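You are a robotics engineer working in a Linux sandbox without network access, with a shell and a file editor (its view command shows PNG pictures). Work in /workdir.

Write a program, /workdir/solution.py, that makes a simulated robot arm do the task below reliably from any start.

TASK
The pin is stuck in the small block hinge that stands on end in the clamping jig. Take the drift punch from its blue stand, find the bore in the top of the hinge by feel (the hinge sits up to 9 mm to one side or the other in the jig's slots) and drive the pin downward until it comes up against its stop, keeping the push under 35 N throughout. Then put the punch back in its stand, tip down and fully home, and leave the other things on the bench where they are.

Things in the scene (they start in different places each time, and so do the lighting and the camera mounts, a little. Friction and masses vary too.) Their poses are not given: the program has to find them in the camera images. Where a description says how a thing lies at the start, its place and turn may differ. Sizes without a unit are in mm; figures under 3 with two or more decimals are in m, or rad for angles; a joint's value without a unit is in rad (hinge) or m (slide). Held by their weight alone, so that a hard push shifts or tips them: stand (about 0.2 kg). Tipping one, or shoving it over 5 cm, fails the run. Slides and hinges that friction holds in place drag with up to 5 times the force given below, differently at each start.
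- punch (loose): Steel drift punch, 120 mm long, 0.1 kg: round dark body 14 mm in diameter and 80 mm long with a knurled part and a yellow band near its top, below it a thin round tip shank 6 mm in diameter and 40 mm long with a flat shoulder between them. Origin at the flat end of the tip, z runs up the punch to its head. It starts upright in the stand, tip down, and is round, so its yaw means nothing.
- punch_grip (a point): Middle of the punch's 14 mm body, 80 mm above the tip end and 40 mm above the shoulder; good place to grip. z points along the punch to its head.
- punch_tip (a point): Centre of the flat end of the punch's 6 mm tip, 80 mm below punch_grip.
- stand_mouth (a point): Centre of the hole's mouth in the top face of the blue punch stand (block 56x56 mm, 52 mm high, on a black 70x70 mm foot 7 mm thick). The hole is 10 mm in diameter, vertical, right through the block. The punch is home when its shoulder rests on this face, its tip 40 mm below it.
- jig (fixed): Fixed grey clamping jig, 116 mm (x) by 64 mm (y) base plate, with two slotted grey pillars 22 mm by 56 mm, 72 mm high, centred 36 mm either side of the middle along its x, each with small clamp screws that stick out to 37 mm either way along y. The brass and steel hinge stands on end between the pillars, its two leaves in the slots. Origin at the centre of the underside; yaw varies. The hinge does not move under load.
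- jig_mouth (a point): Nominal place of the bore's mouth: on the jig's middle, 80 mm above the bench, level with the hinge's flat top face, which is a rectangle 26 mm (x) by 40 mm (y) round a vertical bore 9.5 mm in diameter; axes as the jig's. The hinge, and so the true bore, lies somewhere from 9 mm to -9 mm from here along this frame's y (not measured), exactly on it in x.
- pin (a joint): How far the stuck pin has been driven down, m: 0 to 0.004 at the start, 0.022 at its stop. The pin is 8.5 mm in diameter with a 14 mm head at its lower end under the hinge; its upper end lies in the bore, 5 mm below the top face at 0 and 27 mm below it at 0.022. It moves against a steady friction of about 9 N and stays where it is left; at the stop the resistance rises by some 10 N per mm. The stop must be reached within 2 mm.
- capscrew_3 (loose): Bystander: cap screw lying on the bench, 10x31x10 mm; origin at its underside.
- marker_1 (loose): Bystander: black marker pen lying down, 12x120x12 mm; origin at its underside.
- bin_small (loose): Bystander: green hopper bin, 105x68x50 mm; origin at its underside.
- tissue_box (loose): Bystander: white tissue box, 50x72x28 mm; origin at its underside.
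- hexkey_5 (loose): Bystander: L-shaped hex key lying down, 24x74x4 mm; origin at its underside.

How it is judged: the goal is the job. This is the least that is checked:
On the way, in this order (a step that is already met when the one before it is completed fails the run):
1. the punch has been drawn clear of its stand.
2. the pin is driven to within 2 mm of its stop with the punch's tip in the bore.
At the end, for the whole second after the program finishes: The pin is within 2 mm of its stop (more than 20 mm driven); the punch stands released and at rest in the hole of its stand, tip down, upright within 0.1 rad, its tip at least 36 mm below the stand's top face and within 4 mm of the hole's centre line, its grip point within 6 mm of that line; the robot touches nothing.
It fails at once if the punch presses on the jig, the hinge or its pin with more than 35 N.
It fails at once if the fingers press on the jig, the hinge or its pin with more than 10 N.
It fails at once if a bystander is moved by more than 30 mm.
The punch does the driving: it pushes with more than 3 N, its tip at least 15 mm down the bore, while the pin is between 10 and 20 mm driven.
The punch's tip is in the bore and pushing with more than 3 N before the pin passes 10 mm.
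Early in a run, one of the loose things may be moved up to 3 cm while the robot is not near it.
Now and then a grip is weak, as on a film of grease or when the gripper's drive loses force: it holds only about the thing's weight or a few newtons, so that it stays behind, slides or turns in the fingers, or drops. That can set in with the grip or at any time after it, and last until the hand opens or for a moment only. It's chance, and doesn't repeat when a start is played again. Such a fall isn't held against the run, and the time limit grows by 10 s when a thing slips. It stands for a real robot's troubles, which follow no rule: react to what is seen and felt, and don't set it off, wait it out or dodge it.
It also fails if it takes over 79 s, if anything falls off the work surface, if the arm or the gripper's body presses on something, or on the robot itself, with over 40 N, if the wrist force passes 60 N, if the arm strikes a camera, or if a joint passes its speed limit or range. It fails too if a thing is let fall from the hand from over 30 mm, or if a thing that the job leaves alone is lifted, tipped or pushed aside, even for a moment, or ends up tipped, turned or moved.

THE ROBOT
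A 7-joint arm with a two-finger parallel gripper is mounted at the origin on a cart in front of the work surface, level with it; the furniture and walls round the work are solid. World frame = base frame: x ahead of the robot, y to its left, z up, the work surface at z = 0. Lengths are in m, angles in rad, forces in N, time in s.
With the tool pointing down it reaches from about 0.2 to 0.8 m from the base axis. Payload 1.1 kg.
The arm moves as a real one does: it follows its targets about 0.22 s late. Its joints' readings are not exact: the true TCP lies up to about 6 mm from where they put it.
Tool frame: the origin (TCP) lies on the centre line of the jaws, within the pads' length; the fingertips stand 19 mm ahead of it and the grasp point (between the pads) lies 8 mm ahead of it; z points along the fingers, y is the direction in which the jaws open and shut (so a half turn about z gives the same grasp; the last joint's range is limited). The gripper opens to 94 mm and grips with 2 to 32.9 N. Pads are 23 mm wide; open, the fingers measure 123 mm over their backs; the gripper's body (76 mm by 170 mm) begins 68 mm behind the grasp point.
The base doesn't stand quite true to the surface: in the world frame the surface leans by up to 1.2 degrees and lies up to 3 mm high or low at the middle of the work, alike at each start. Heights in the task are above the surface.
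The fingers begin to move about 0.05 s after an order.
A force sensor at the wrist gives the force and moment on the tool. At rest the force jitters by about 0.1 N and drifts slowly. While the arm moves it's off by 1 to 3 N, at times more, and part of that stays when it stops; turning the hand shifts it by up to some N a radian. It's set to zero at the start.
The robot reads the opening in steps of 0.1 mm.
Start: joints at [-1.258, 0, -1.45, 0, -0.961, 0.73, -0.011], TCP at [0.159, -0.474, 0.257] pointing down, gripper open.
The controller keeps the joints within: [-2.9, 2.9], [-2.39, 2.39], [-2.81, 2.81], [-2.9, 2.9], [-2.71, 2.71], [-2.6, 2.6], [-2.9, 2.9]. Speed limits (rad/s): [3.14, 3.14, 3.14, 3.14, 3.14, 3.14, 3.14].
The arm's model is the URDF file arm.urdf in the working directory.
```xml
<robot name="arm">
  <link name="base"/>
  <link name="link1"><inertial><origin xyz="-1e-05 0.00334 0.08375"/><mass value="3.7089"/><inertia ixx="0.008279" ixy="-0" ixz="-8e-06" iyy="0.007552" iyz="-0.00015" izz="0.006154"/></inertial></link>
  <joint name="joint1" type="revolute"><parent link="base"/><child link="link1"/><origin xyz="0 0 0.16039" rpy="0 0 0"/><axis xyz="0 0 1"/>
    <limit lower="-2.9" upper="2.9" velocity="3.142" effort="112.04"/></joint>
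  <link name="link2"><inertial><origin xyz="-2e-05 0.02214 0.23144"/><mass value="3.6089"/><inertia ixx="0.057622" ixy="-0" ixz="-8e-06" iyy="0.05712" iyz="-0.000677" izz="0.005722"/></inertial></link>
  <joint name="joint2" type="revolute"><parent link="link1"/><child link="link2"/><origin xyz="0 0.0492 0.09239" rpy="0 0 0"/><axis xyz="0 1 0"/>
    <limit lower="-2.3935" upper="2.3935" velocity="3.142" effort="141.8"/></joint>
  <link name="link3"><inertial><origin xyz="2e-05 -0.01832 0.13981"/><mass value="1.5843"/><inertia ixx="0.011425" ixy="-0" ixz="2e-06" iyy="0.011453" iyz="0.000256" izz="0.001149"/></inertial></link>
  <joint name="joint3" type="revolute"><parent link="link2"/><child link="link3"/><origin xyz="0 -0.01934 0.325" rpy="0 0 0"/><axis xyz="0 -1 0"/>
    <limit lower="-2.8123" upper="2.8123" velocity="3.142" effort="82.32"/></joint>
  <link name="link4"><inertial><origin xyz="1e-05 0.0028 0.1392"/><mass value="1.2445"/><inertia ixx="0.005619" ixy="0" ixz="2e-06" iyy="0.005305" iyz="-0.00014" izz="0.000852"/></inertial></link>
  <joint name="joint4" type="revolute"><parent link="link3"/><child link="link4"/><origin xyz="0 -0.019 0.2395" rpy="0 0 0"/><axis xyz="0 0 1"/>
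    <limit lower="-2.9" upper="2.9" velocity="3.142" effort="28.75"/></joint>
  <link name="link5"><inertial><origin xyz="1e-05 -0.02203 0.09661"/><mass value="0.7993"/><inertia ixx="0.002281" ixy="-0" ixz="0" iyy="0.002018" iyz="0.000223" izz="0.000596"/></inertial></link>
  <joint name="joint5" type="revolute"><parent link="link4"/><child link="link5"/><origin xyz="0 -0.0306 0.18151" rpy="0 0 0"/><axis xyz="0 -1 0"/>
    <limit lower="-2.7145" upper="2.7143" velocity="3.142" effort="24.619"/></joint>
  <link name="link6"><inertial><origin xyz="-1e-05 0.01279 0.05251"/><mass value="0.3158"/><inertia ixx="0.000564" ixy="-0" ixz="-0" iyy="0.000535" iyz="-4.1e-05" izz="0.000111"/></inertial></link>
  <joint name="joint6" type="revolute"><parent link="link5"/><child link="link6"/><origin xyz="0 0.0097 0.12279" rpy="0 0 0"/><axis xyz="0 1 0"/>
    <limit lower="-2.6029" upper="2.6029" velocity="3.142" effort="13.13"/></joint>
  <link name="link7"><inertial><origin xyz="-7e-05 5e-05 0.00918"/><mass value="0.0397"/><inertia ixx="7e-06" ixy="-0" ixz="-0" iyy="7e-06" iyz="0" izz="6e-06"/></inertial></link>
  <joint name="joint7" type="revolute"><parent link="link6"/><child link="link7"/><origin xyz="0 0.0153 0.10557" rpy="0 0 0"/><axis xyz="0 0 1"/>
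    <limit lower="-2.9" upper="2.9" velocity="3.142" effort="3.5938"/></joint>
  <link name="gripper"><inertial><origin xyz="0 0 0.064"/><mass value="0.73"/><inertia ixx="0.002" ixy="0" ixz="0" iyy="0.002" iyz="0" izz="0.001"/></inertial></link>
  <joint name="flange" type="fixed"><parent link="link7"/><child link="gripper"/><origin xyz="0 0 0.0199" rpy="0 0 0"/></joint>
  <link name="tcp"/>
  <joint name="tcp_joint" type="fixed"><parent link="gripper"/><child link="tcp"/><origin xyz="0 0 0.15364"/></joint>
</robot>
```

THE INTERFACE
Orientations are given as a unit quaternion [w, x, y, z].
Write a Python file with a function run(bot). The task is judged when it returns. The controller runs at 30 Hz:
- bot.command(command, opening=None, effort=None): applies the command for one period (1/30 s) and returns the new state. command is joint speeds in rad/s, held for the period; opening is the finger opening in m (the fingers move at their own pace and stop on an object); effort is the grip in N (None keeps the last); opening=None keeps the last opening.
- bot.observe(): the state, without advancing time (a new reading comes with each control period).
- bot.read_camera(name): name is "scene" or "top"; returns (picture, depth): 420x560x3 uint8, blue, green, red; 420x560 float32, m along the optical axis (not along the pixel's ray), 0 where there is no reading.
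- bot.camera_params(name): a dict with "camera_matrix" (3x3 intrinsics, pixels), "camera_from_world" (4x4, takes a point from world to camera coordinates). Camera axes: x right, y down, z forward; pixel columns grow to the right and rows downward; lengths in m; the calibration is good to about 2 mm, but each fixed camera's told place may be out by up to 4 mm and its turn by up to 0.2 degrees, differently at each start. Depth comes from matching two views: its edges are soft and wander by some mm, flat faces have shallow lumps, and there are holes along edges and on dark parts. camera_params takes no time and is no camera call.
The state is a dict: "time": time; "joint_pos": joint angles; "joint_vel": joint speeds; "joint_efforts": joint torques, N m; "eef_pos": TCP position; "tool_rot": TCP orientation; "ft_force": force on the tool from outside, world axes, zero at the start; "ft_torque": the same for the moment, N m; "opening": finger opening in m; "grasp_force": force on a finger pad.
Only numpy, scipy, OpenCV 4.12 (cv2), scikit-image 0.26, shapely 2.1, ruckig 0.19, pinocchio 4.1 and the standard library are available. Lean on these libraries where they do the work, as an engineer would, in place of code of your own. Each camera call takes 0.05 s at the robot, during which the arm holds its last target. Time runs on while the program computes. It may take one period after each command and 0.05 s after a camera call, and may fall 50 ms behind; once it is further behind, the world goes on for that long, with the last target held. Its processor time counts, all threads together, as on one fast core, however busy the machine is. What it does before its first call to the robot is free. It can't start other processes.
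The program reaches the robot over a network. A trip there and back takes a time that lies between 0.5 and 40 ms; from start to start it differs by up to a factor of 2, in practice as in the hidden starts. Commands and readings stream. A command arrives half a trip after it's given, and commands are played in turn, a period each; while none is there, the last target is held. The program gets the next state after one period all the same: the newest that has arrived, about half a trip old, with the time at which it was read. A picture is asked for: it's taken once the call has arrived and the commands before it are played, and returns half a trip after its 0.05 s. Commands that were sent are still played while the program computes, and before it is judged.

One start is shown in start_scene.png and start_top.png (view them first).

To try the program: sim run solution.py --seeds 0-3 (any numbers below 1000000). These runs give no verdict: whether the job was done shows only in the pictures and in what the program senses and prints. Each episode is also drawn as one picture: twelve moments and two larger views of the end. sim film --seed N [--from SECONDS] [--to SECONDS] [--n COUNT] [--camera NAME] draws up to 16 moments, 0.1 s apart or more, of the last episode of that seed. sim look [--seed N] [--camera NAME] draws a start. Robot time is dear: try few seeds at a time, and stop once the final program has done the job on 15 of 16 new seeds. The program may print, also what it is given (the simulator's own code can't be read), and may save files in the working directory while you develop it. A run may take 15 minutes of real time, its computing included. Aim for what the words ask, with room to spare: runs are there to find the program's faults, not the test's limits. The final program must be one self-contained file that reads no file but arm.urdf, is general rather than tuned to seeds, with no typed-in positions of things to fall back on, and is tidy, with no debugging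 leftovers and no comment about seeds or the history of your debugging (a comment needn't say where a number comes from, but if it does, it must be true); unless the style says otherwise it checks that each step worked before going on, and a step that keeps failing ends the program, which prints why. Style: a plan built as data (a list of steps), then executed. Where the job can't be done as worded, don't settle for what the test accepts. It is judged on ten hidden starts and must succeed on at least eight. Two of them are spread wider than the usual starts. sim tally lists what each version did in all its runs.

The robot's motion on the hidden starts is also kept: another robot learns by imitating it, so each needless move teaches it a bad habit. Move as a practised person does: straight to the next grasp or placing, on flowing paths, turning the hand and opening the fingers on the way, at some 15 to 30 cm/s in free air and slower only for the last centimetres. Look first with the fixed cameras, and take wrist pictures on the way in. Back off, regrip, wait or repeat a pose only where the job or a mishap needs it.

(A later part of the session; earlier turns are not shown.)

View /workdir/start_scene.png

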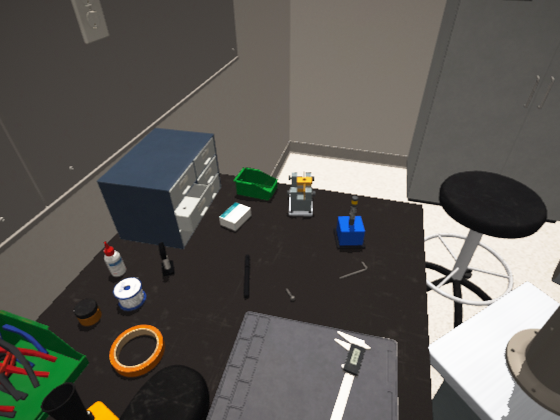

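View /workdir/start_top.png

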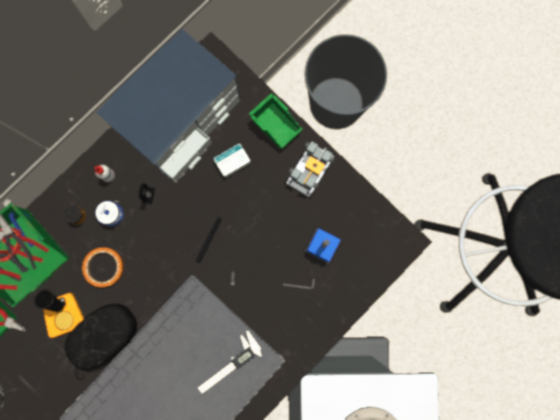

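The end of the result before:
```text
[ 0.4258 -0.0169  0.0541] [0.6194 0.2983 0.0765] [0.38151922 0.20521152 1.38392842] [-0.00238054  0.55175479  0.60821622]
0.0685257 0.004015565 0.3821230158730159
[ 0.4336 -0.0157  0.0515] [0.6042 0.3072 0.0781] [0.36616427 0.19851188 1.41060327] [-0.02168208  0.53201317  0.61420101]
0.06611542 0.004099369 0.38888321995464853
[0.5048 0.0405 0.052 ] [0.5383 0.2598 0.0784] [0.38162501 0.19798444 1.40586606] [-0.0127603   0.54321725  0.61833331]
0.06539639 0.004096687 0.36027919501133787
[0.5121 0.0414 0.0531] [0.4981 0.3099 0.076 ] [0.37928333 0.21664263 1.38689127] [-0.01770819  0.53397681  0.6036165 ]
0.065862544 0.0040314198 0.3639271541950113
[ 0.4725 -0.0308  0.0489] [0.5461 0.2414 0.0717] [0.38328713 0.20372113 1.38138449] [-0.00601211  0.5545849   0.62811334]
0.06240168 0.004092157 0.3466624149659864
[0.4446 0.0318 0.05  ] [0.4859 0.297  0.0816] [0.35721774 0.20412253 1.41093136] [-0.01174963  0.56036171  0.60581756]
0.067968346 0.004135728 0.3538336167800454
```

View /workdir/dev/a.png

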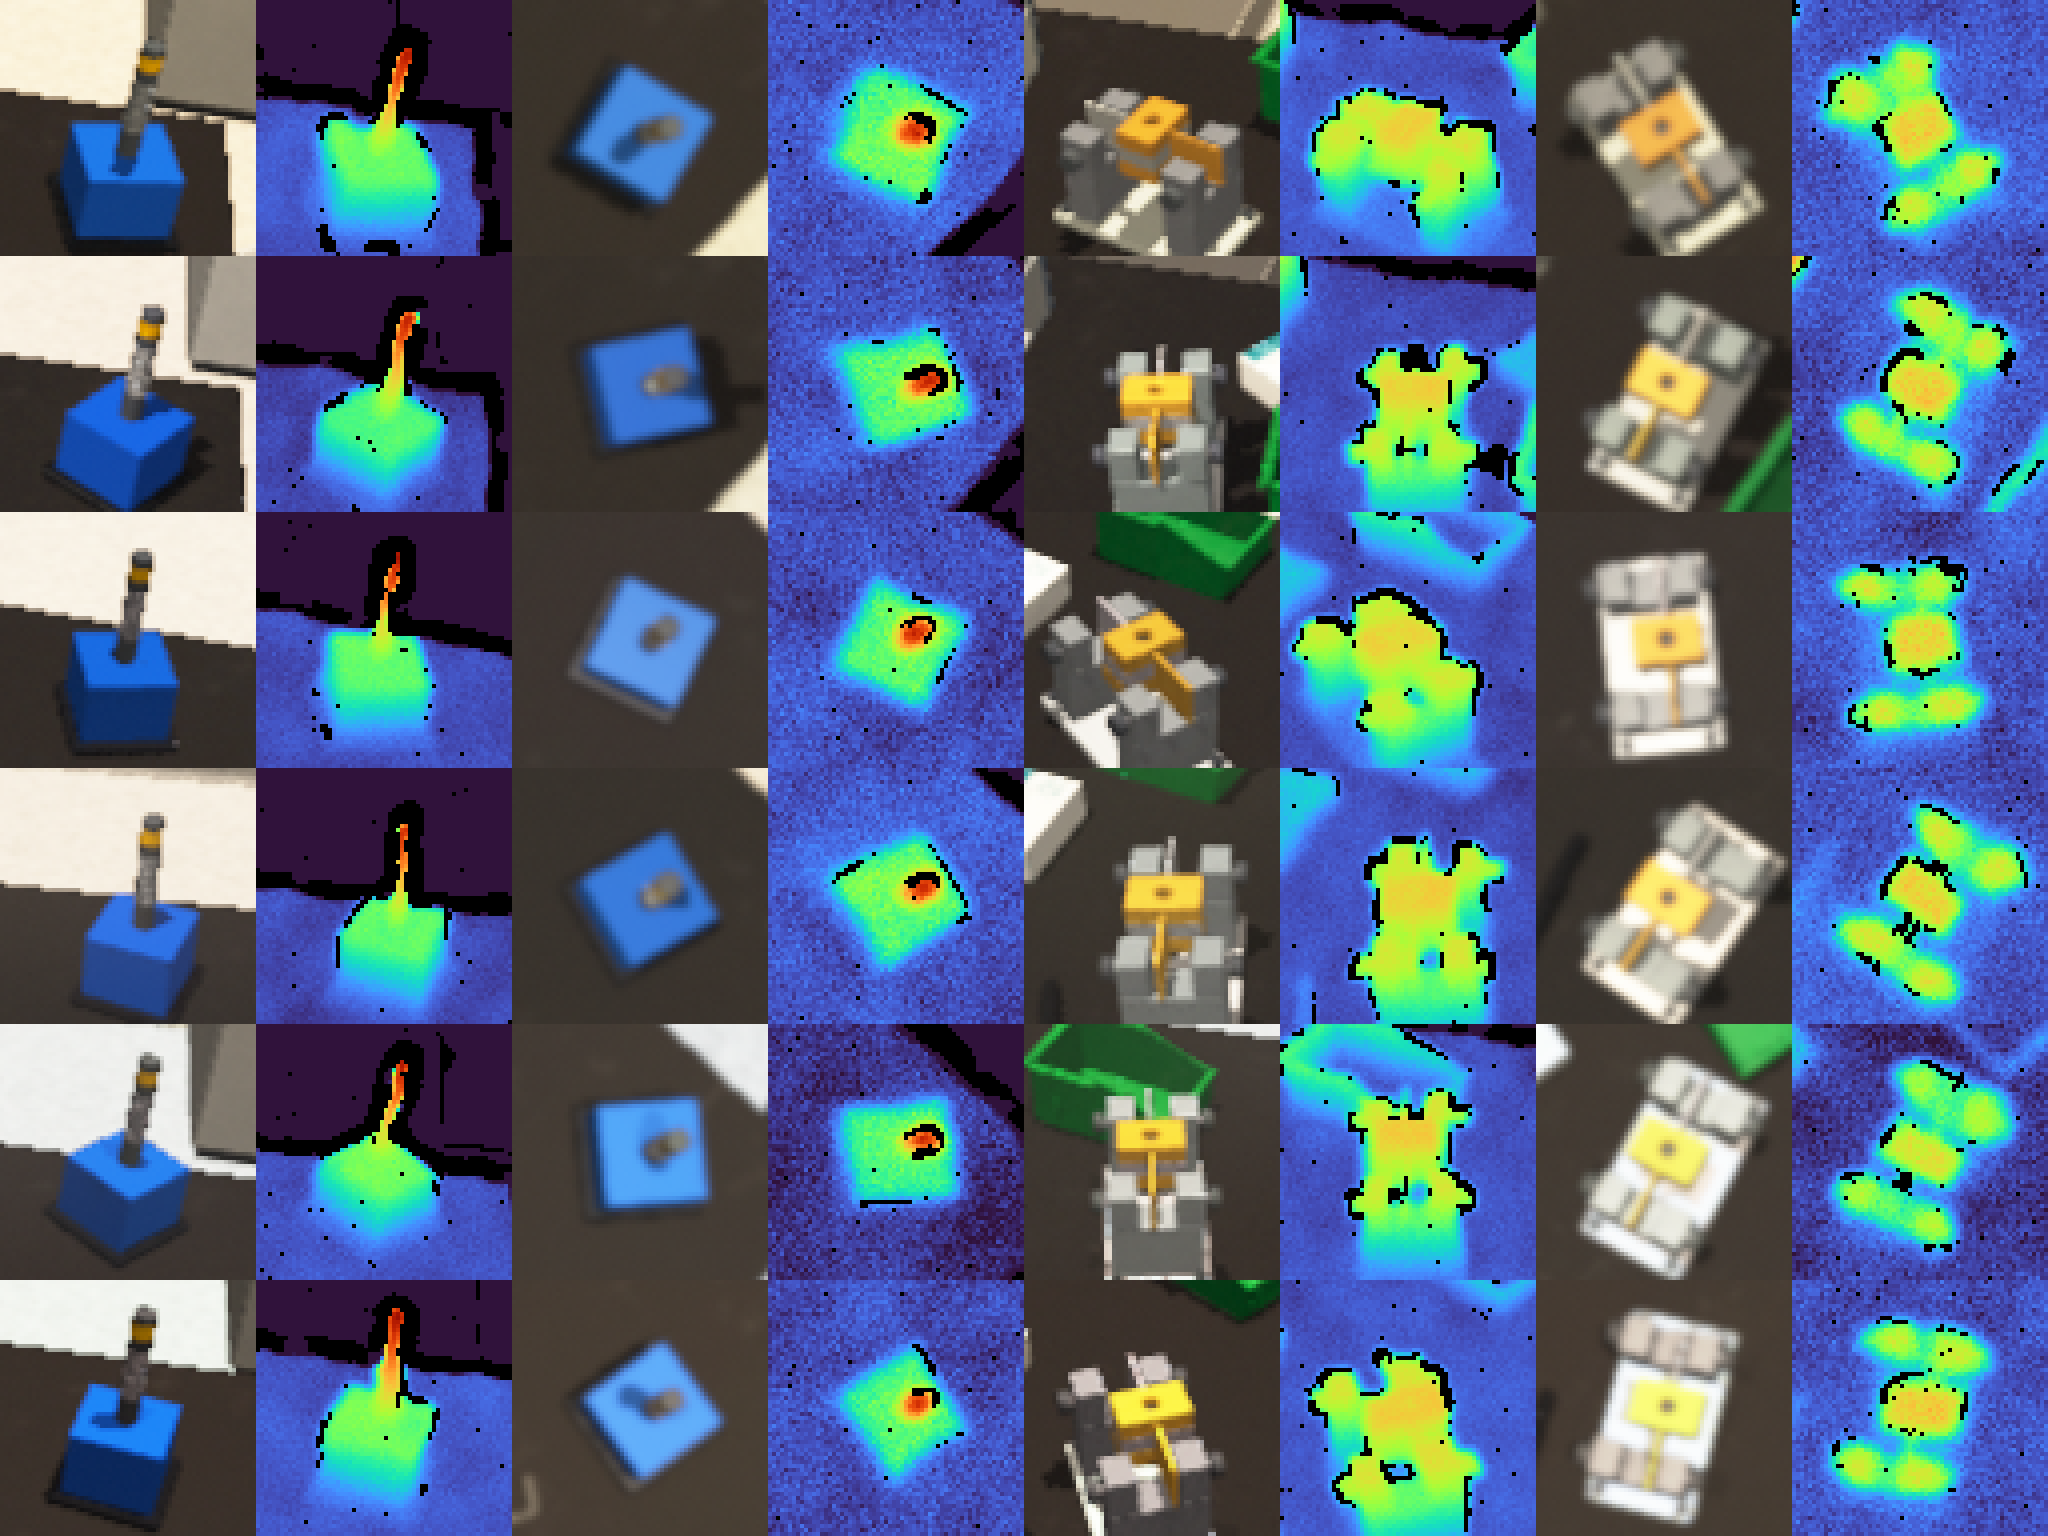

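```bash
cd /workdir; cat > dev/com.py <<'E'
import numpy as np,pickle,glob,cv2
def cloud(dep,p):
    K=p['camera_matrix'];T=np.linalg.inv(p['camera_from_world'])
    v,u=np.indices(dep.shape)
    P=np.stack([(u-K[0,2])/K[0,0]*dep,(v-K[1,2])/K[1,1]*dep,dep],-1)
    return P@T[:3,:3].T+T[:3,3]
def proj(X,p):
    c=p['camera_from_world']@np.r_[X,1];u=p['camera_matrix']@c[:3];return u[:2]/u[2]
E
cat > dev/v3.py <<'E'
from com import *
fs=sorted(glob.glob('dev/cap_*.pkl'));rows=[]
for f in fs:
    d=pickle.load(open(f,'rb'));r=[]
    for n in('top','scene'):
        im,dep=d[n][0];P=cloud(dep,d[n+'_p'])
        m=(dep>0)&(abs(P[...,2])<.02)&(np.hypot(P[...,0]-.5,P[...,1]-.2)<.3)&(im.max(-1)<90)
        X=P[m];A=np.c_[X[:,:2]-[.5,.15],np.ones(len(X))];k=np.ones(len(X),bool)
        for t in(.01,.006,.004,.004,.004): c=np.linalg.lstsq(A[k],X[k,2],rcond=None)[0];k=abs(A@c-X[:,2])<t
        H=P[...,2]-((P[...,:2]-[.5,.15])@c[:2]+c[2])
        h=cv2.cvtColor(im,cv2.COLOR_BGR2HSV);b=(abs(h[...,0].astype(int)-110)<10)&(h[...,1]>110)&(h[...,2]>170)&(P[...,1]<.15)&(dep>0)
        cab=(np.hypot(P[...,0]-.72,P[...,1]-.45)<.12)&(H>.1)
        print(n,np.degrees(c[:2]).round(2),(c[2]*1e3).round(1),k.sum(),'stand',np.median(H[b]).round(4),'cab',np.median(H[cab]).round(3))
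        z=cv2.applyColorMap(np.clip((H+.01)/.02*255,0,255).astype('u1'),cv2.COLORMAP_TURBO);z[dep==0]=0;r.append(z)
        if n=='top':
            z=cv2.applyColorMap(np.clip((H)/.25*255,0,255).astype('u1'),cv2.COLORMAP_TURBO);z[dep==0]=0
            for x in np.arange(.2,.9,.1):
              for y in np.arange(-.2,.7,.1): cv2.circle(z,tuple(proj([x,y,0],d['top_p']).astype(int)),2,(255,255,255) if abs(y)>.01 else (0,0,255),-1)
            r.append(z)
    rows.append(np.hstack(r))
cv2.imwrite('dev/a.png',np.vstack(rows[:2]))
E
PYTHONPATH=dev python dev/v3.py
```

View /workdir/dev/a.png

```text
Traceback (most recent call last):
  File "/workdir/dev/v3.py", line 1, in <module>
    from com import *
  File "/workdir/dev/com.py", line 1, in <module>
    import numpy as np,pickle,glob,cv2
ModuleNotFoundError: No module named 'cv2'
```

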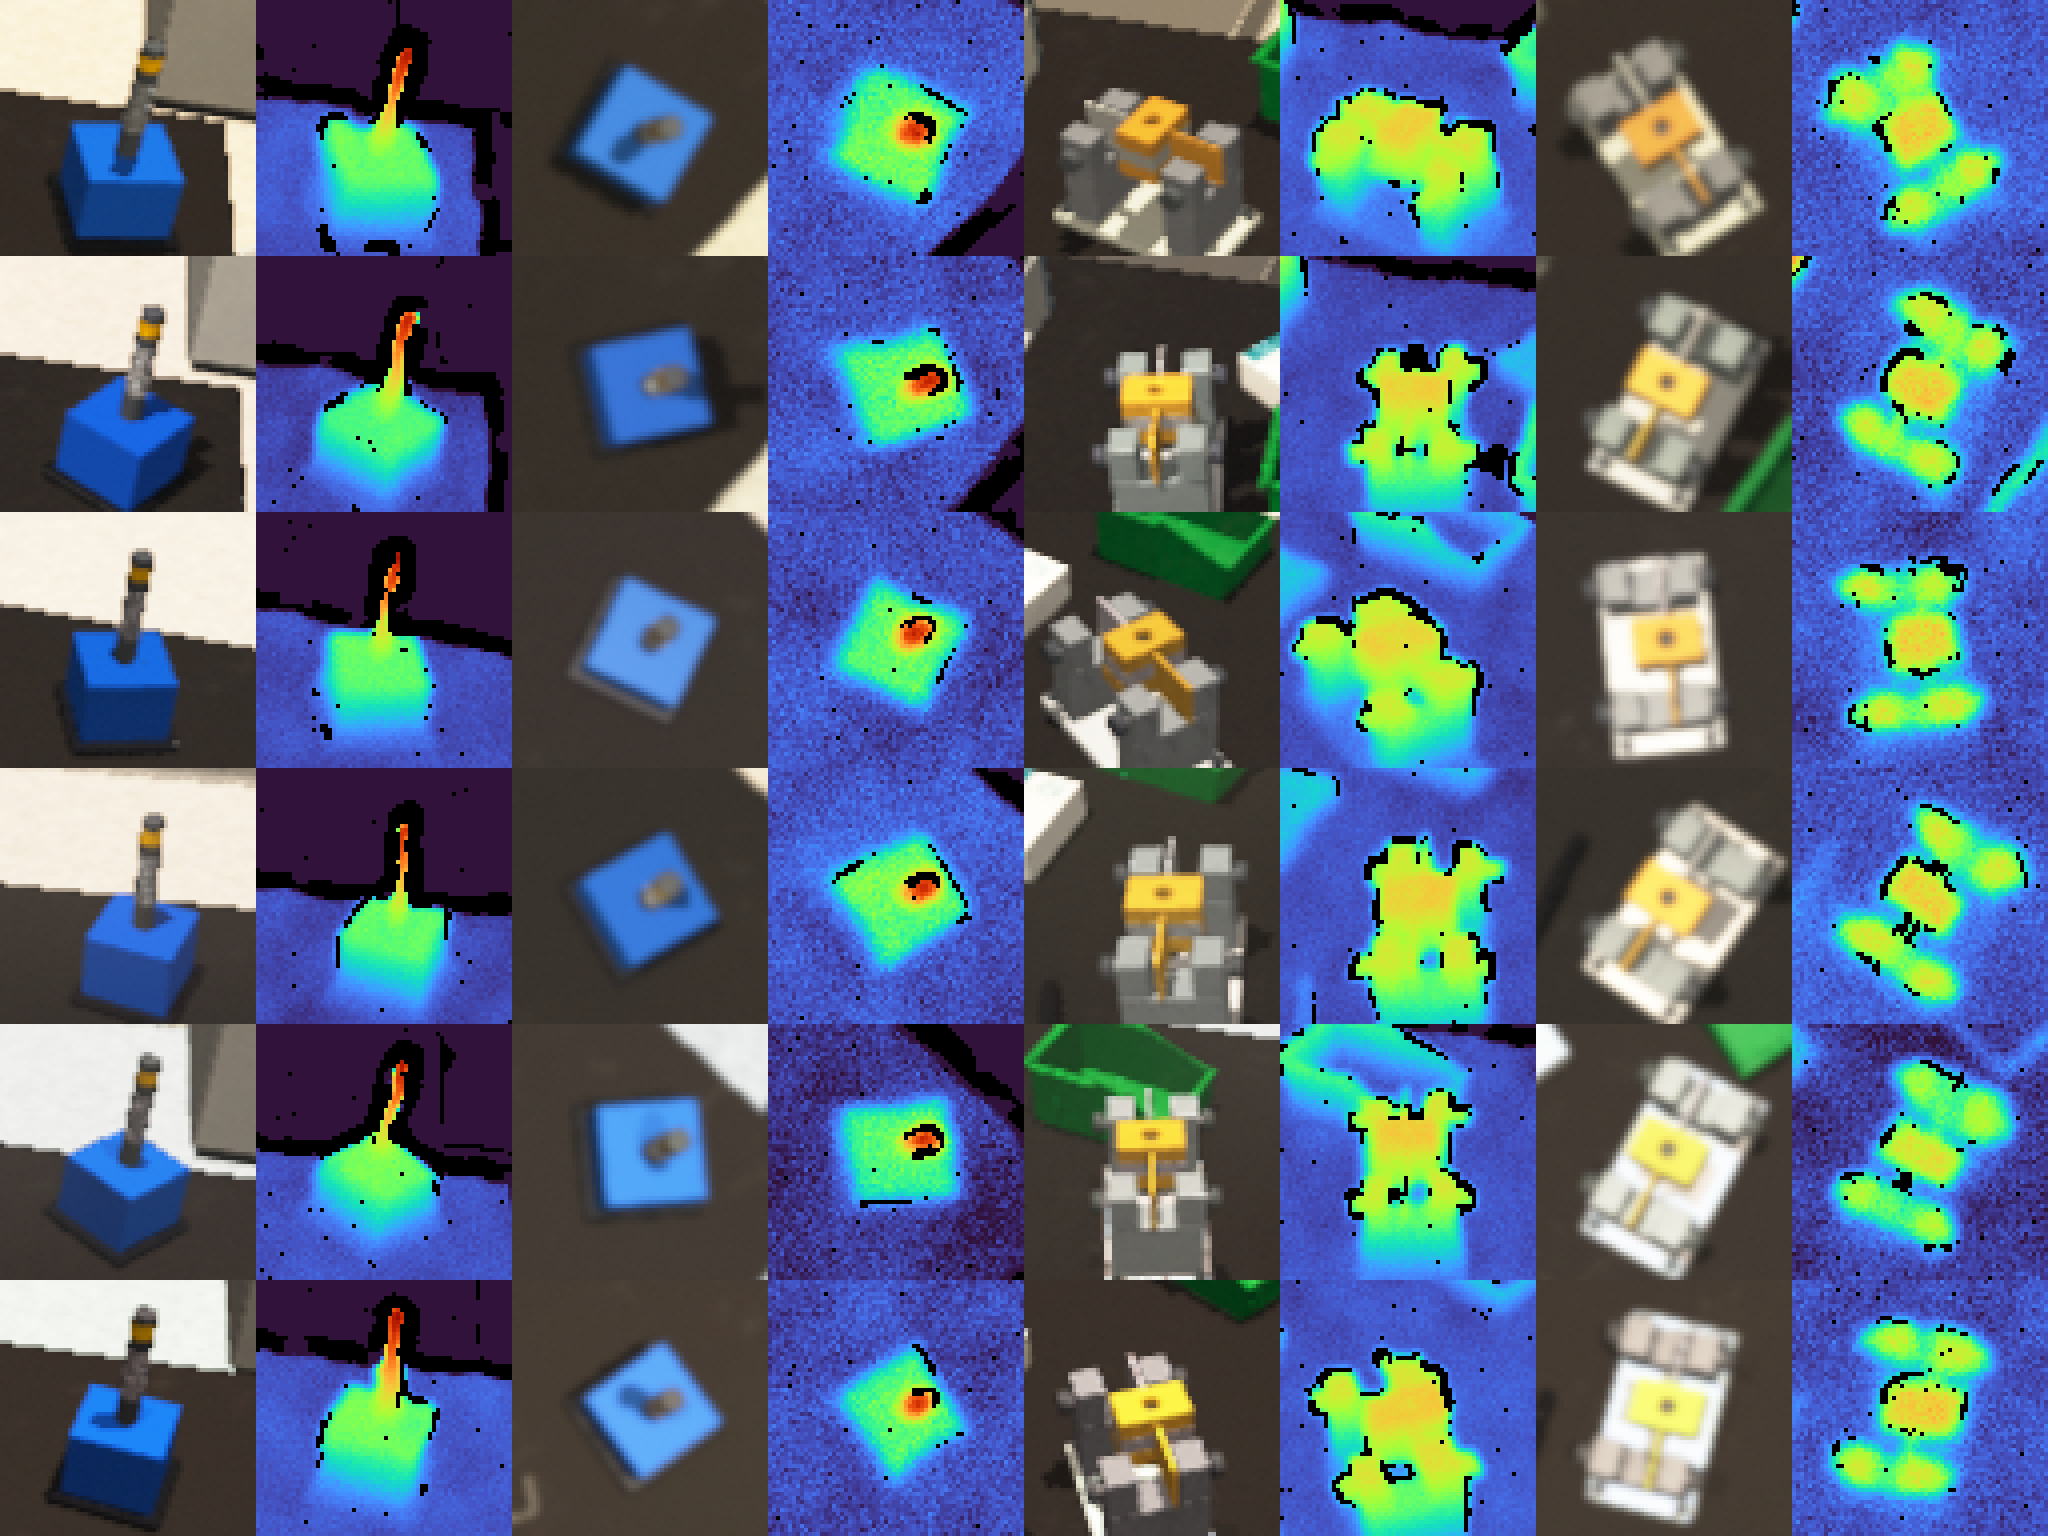

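```bash
cd /workdir; python dev/v3.py
```

View /workdir/dev/a.png

```text
top [-0.4   0.47] 4.5 26791 stand 0.0505 cab 0.18
scene [-0.2   0.42] 4.8 26779 stand 0.051 cab 0.178
top [-0.26  0.38] 3.6 25454 stand 0.0494 cab 0.179
scene [-0.18  0.49] 1.9 25680 stand 0.0476 cab 0.179
top [-0.25  0.19] 3.2 25933 stand 0.049 cab 0.18
scene [-0.09  0.15] 3.0 26487 stand 0.051 cab 0.178
top [-0.22  0.25] 4.0 26677 stand 0.0499 cab 0.179
scene [-0.4   0.49] 2.6 26590 stand 0.0521 cab 0.18
top [-0.28  0.33] -2.6 27269 stand 0.051 cab 0.181
scene [-0.42  0.26] 4.1 26366 stand 0.0526 cab 0.179
top [-0.32  0.36] 2.8 25591 stand 0.0449 cab 0.18
scene [-0.34  0.27] 4.8 26042 stand 0.0513 cab 0.178
```

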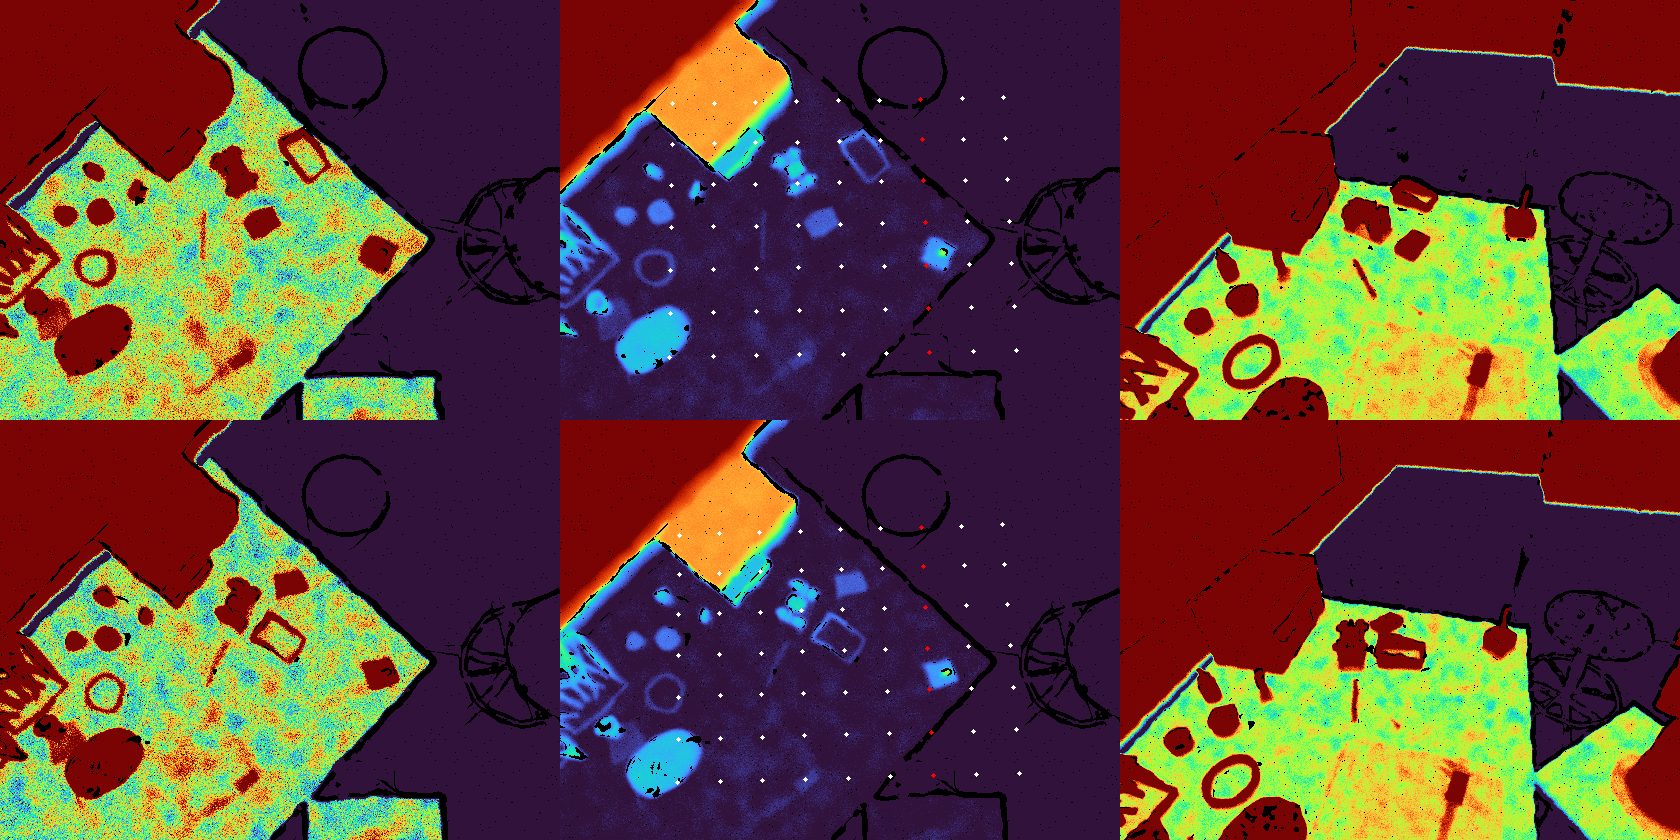

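```bash
cd /workdir; cat > dev/perc.py <<'E'
import numpy as np, cv2
from scipy import ndimage
STAND_H=.052; STAND_W=.056; HINGE_H=.080; HINGE_SIZE=(.026,.040)
class View:
    def __init__(self,picture,depth,params):
        self.K=np.asarray(params['camera_matrix']); self.T=np.asarray(params['camera_from_world'])
        self.eye=-self.T[:3,:3].T@self.T[:3,3]
        self.picture=picture; self.depth=depth
        self.hsv=cv2.cvtColor(picture,cv2.COLOR_BGR2HSV)
    def project(self,X):
        c=(X@self.T[:3,:3].T+self.T[:3,3])@self.K.T
        return c[...,:2]/c[...,2:]
    def rays(self,uv):
        uv=np.asarray(uv,float)
        xy=(uv-self.K[:2,2])/np.diag(self.K)[:2]
        return np.concatenate([xy,np.ones_like(xy[...,:1])],-1)@self.T[:3,:3]
    def points(self,mask):
        v,u=np.nonzero(mask&(self.depth>0))
        return self.eye+self.rays(np.c_[u,v])*self.depth[v,u,None]
    def on_level(self,uv,bench,h):
        r=self.rays(uv); n=np.r_[-bench[:2],1]
        return self.eye+r*((bench[2]+h-self.eye@n)/(r@n))[...,None]
def height(X,b): return X[...,2]-X[...,:2]@b[:2]-b[2]
def at(xy,b,h):
    xy=np.asarray(xy); return np.concatenate([xy,(xy@b[:2]+b[2]+h)[...,None]],-1)
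def fit_bench(view):
    m=np.zeros(view.depth.shape,bool); m[::2,::2]=True
    X=view.points(m&(view.hsv[...,2]<90))
    r=np.hypot(X[:,0],X[:,1])
    X=X[(abs(X[:,2])<.025)&(r>.25)&(r<.85)]
    A=np.c_[X[:,:2],np.ones(len(X))];k=np.ones(len(X),bool)
    for t in(.01,.007,.005,.005,.005): c=np.linalg.lstsq(A[k],X[k,2],rcond=None)[0];k=abs(A@c-X[:,2])<t
    return c
def blobs(view,mask,bench,h,tol):
    n,lab,st,_=cv2.connectedComponentsWithStats(mask.astype('u1'))
    for i in range(1,n):
        if st[i,4]<25: continue
        x,y,w,hh=st[i,:4]
        v,u=np.nonzero(lab[y:y+hh,x:x+w]==i);v+=y;u+=x
        d=view.depth[v,u];uv=np.c_[u,v]
        X=view.eye+view.rays(uv)*d[:,None]
        k=(d>0)&(abs(height(X,bench)-h)<tol)
        if k.sum()<20: continue
        yield view.on_level(uv[k],bench,h)[:,:2]
def rect_outline(pose,size,bench,h,n=10):
    c,s=np.cos(pose[2]),np.sin(pose[2]);R=np.array([[c,-s],[s,c]])
    t=np.linspace(-.75,.75,n);o=np.ones(n)
    P=np.concatenate([np.c_[o,t],np.c_[-o,t],np.c_[t,o],np.c_[t,-o]])*np.array(size)/2
    N=np.repeat([[1,0],[-1,0],[0,1],[0,-1]],n,0)
    return at(pose[:2]+P@R.T,bench,h),N@R.T
def fit_rect(view,chan,pose,size,bench,h):
    pose=np.array(pose,float)
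    for reach in(3,2,1.5,1.5):
        X,N=rect_outline(pose,size,bench,h)
        uv=view.project(X)
        Tn=np.c_[-N[:,1],N[:,0],0*N[:,0]];N3=np.c_[N,0*N[:,0]]
        t=view.project(X+1e-3*Tn)-uv;o=view.project(X+1e-3*N3)-uv
        n=np.c_[t[:,1],-t[:,0]]/np.linalg.norm(t,axis=1)[:,None];sc=(n*o).sum(1);n*=np.sign(sc)[:,None];sc=abs(sc)*1e3
        s=np.arange(-reach-.5,reach+.51,.25)
        S=uv[:,None]+s[None,:,None]*n[:,None]
        prof=ndimage.map_coordinates(chan,[S[...,1],S[...,0]],order=1)
        g=np.maximum(prof[:,:-4]-prof[:,4:],0);s=s[2:-2]
        pk=g.max(1);w=np.maximum(g-.5*pk[:,None],0)
        off=(w@s)/(w.sum(1)+1e-9)
        r=X[:,:2]-pose[:2]
        A=np.c_[N,r[:,0]*N[:,1]-r[:,1]*N[:,0]]*sc[:,None]
        w0=np.minimum(pk/(np.percentile(pk,75)+1e-9),1)**2;w=w0
        for _ in range(4):
            d=np.linalg.lstsq(A*w[:,None],off*w,rcond=None)[0];res=off-A@d
            w=w0/np.sqrt(1+(res/.5)**2)
        pose+=d
    return pose,np.mean((abs(res)<.8)&(pk>8))
def find(view,bench,mask,chan,size,h):
    best=None
    for xy in blobs(view,mask,bench,h,.009):
        c=xy.mean(0)
        if np.hypot(*c)>.85: continue
        ar=len(xy)
        if np.ptp(xy,axis=0).max()>.13: continue
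        # coarse: yaw and centre that hold most of the blob
        cand=[]
        for yaw in np.arange(0,np.pi,np.pi/36):
            R=np.array([[np.cos(yaw),-np.sin(yaw)],[np.sin(yaw),np.cos(yaw)]]);L=xy@R;m=np.median(L,0)
            for _ in range(3):
                k=(abs(L-m)<np.array(size)/2+.002).all(1)
                if k.sum()<10:break
                m=np.percentile(L[k],[3,97],axis=0).mean(0)
            cand.append((np.clip((np.array(size)/2-abs(L-m)).min(1)/.002+1,0,1).sum(),*(R@m),yaw))
        pose,q=fit_rect(view,chan,max(cand)[1:],size,bench,h)
        print('    cand',pose.round(3),round(q,2),ar)
        if best is None or q>best[1]: best=(pose,q)
    return best
def find_stand(v,b):
    h,s,val=cv2.split(v.hsv);B,G,R=cv2.split(v.picture.astype('f4'))
    return find(v,b,(h>98)&(h<122)&(s>90)&(val>110),B-R,(STAND_W,)*2,STAND_H)
def find_hinge(v,b):
    h,s,val=cv2.split(v.hsv);B,G,R=cv2.split(v.picture.astype('f4'))
    return find(v,b,(h>10)&(h<36)&(s>90)&(val>130),(R+G)/2-B,HINGE_SIZE,HINGE_H)
E
cat > dev/v4.py <<'E'
from com import *
from perc import *
import time
fs=sorted(glob.glob('dev/cap_*.pkl'));rows=[]
for f in fs:
    d=pickle.load(open(f,'rb'));r=[];o={}
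    for n in('top','scene'):
        t=time.time();v=View(*d[n][0],d[n+'_p']);b=fit_bench(v)
        S=find_stand(v,b);J=find_hinge(v,b);print(time.time()-t)
        o[n]=np.r_[at(S[0][:2],b,STAND_H),at(J[0][:2],b,HINGE_H)]
        for p,size,h in((S[0],(.056,.056),.052),(J[0],HINGE_SIZE,.08)):
            c=v.project(at(p[:2],b,h));u,w=c.astype(int);im=cv2.resize(v.picture[w-20:w+20,u-20:u+20],None,fx=8,fy=8,interpolation=cv2.INTER_NEAREST)
            for x in np.vstack([v.project(rect_outline(p,size,b,h)[0]),c]): cv2.circle(im,tuple(((x-[u-20,w-20]+.5)*8).astype(int)),2,(0,0,255),-1)
            r.append(im)
    e=(o['top']-o['scene'])*1e3;print('TOP-SCENE',e.round(1),(e[3:]-e[:3]).round(1))
    rows.append(np.vstack(r))
cv2.imwrite('dev/a.png',np.hstack(rows))
E
python dev/v4.py
```

View /workdir/dev/a.png

```text
    cand [ 0.427 -0.021  2.573] 0.6 400
    cand [0.621 0.301 0.531] 0.98 128
0.193603515625
    cand [ 0.428 -0.02   2.587] 0.92 312
    cand [0.621 0.298 0.565] 1.0 138
0.05095720291137695
TOP-SCENE [-1.2 -0.8  0.1  0.4  3.1 -0.6] [ 1.6  3.9 -0.7]
    cand [ 0.438 -0.023  0.187] 0.78 345
    cand [0.606 0.306 2.653] 0.78 129
0.040505170822143555
    cand [ 0.431 -0.017  0.179] 0.92 295
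    cand [0.6   0.309 2.681] 0.98 161
0.045789241790771484
TOP-SCENE [ 6.9 -6.4  2.3  6.2 -2.9  1.2] [-0.7  3.5 -1.2]
    cand [0.51  0.035 1.115] 0.5 327
    cand [0.539 0.26  0.104] 0.98 116
0.05356478691101074
    cand [0.51  0.037 1.095] 0.95 255
    cand [0.542 0.265 0.114] 1.0 165
0.04896855354309082
TOP-SCENE [-0.1 -2.6  0.3 -3.5 -4.5  0.1] [-3.4 -1.8 -0.2]
    cand [0.515 0.036 2.09 ] 0.9 383
    cand [0.5   0.309 2.599] 0.75 111
0.04529714584350586
    cand [0.508 0.035 0.525] 0.95 281
    cand [0.492 0.316 1.027] 0.57 198
0.050220489501953125
TOP-SCENE [ 7.2  1.   1.7  8.5 -7.3  0.8] [ 1.3 -8.3 -0.9]
    cand [ 0.476 -0.04   1.623] 0.5 360
    cand [0.547 0.242 2.639] 1.0 108
0.04585123062133789
    cand [ 0.478 -0.038  1.613] 0.98 218
    cand [0.551 0.242 2.636] 1.0 145
0.031629085540771484
TOP-SCENE [-2.6 -2.5 -7.1 -4.3 -0.1 -6.5] [-1.7  2.4  0.6]
    cand [0.448 0.024 0.597] 0.75 290
    cand [ 0.488  0.296 -0.268] 1.0 139
0.03289294242858887
    cand [0.451 0.026 2.169] 0.95 292
    cand [0.492 0.298 2.874] 1.0 197
0.03290843963623047
TOP-SCENE [-2.9 -2.  -2.1 -4.  -1.7 -1.8] [-1.1  0.3  0.3]
```

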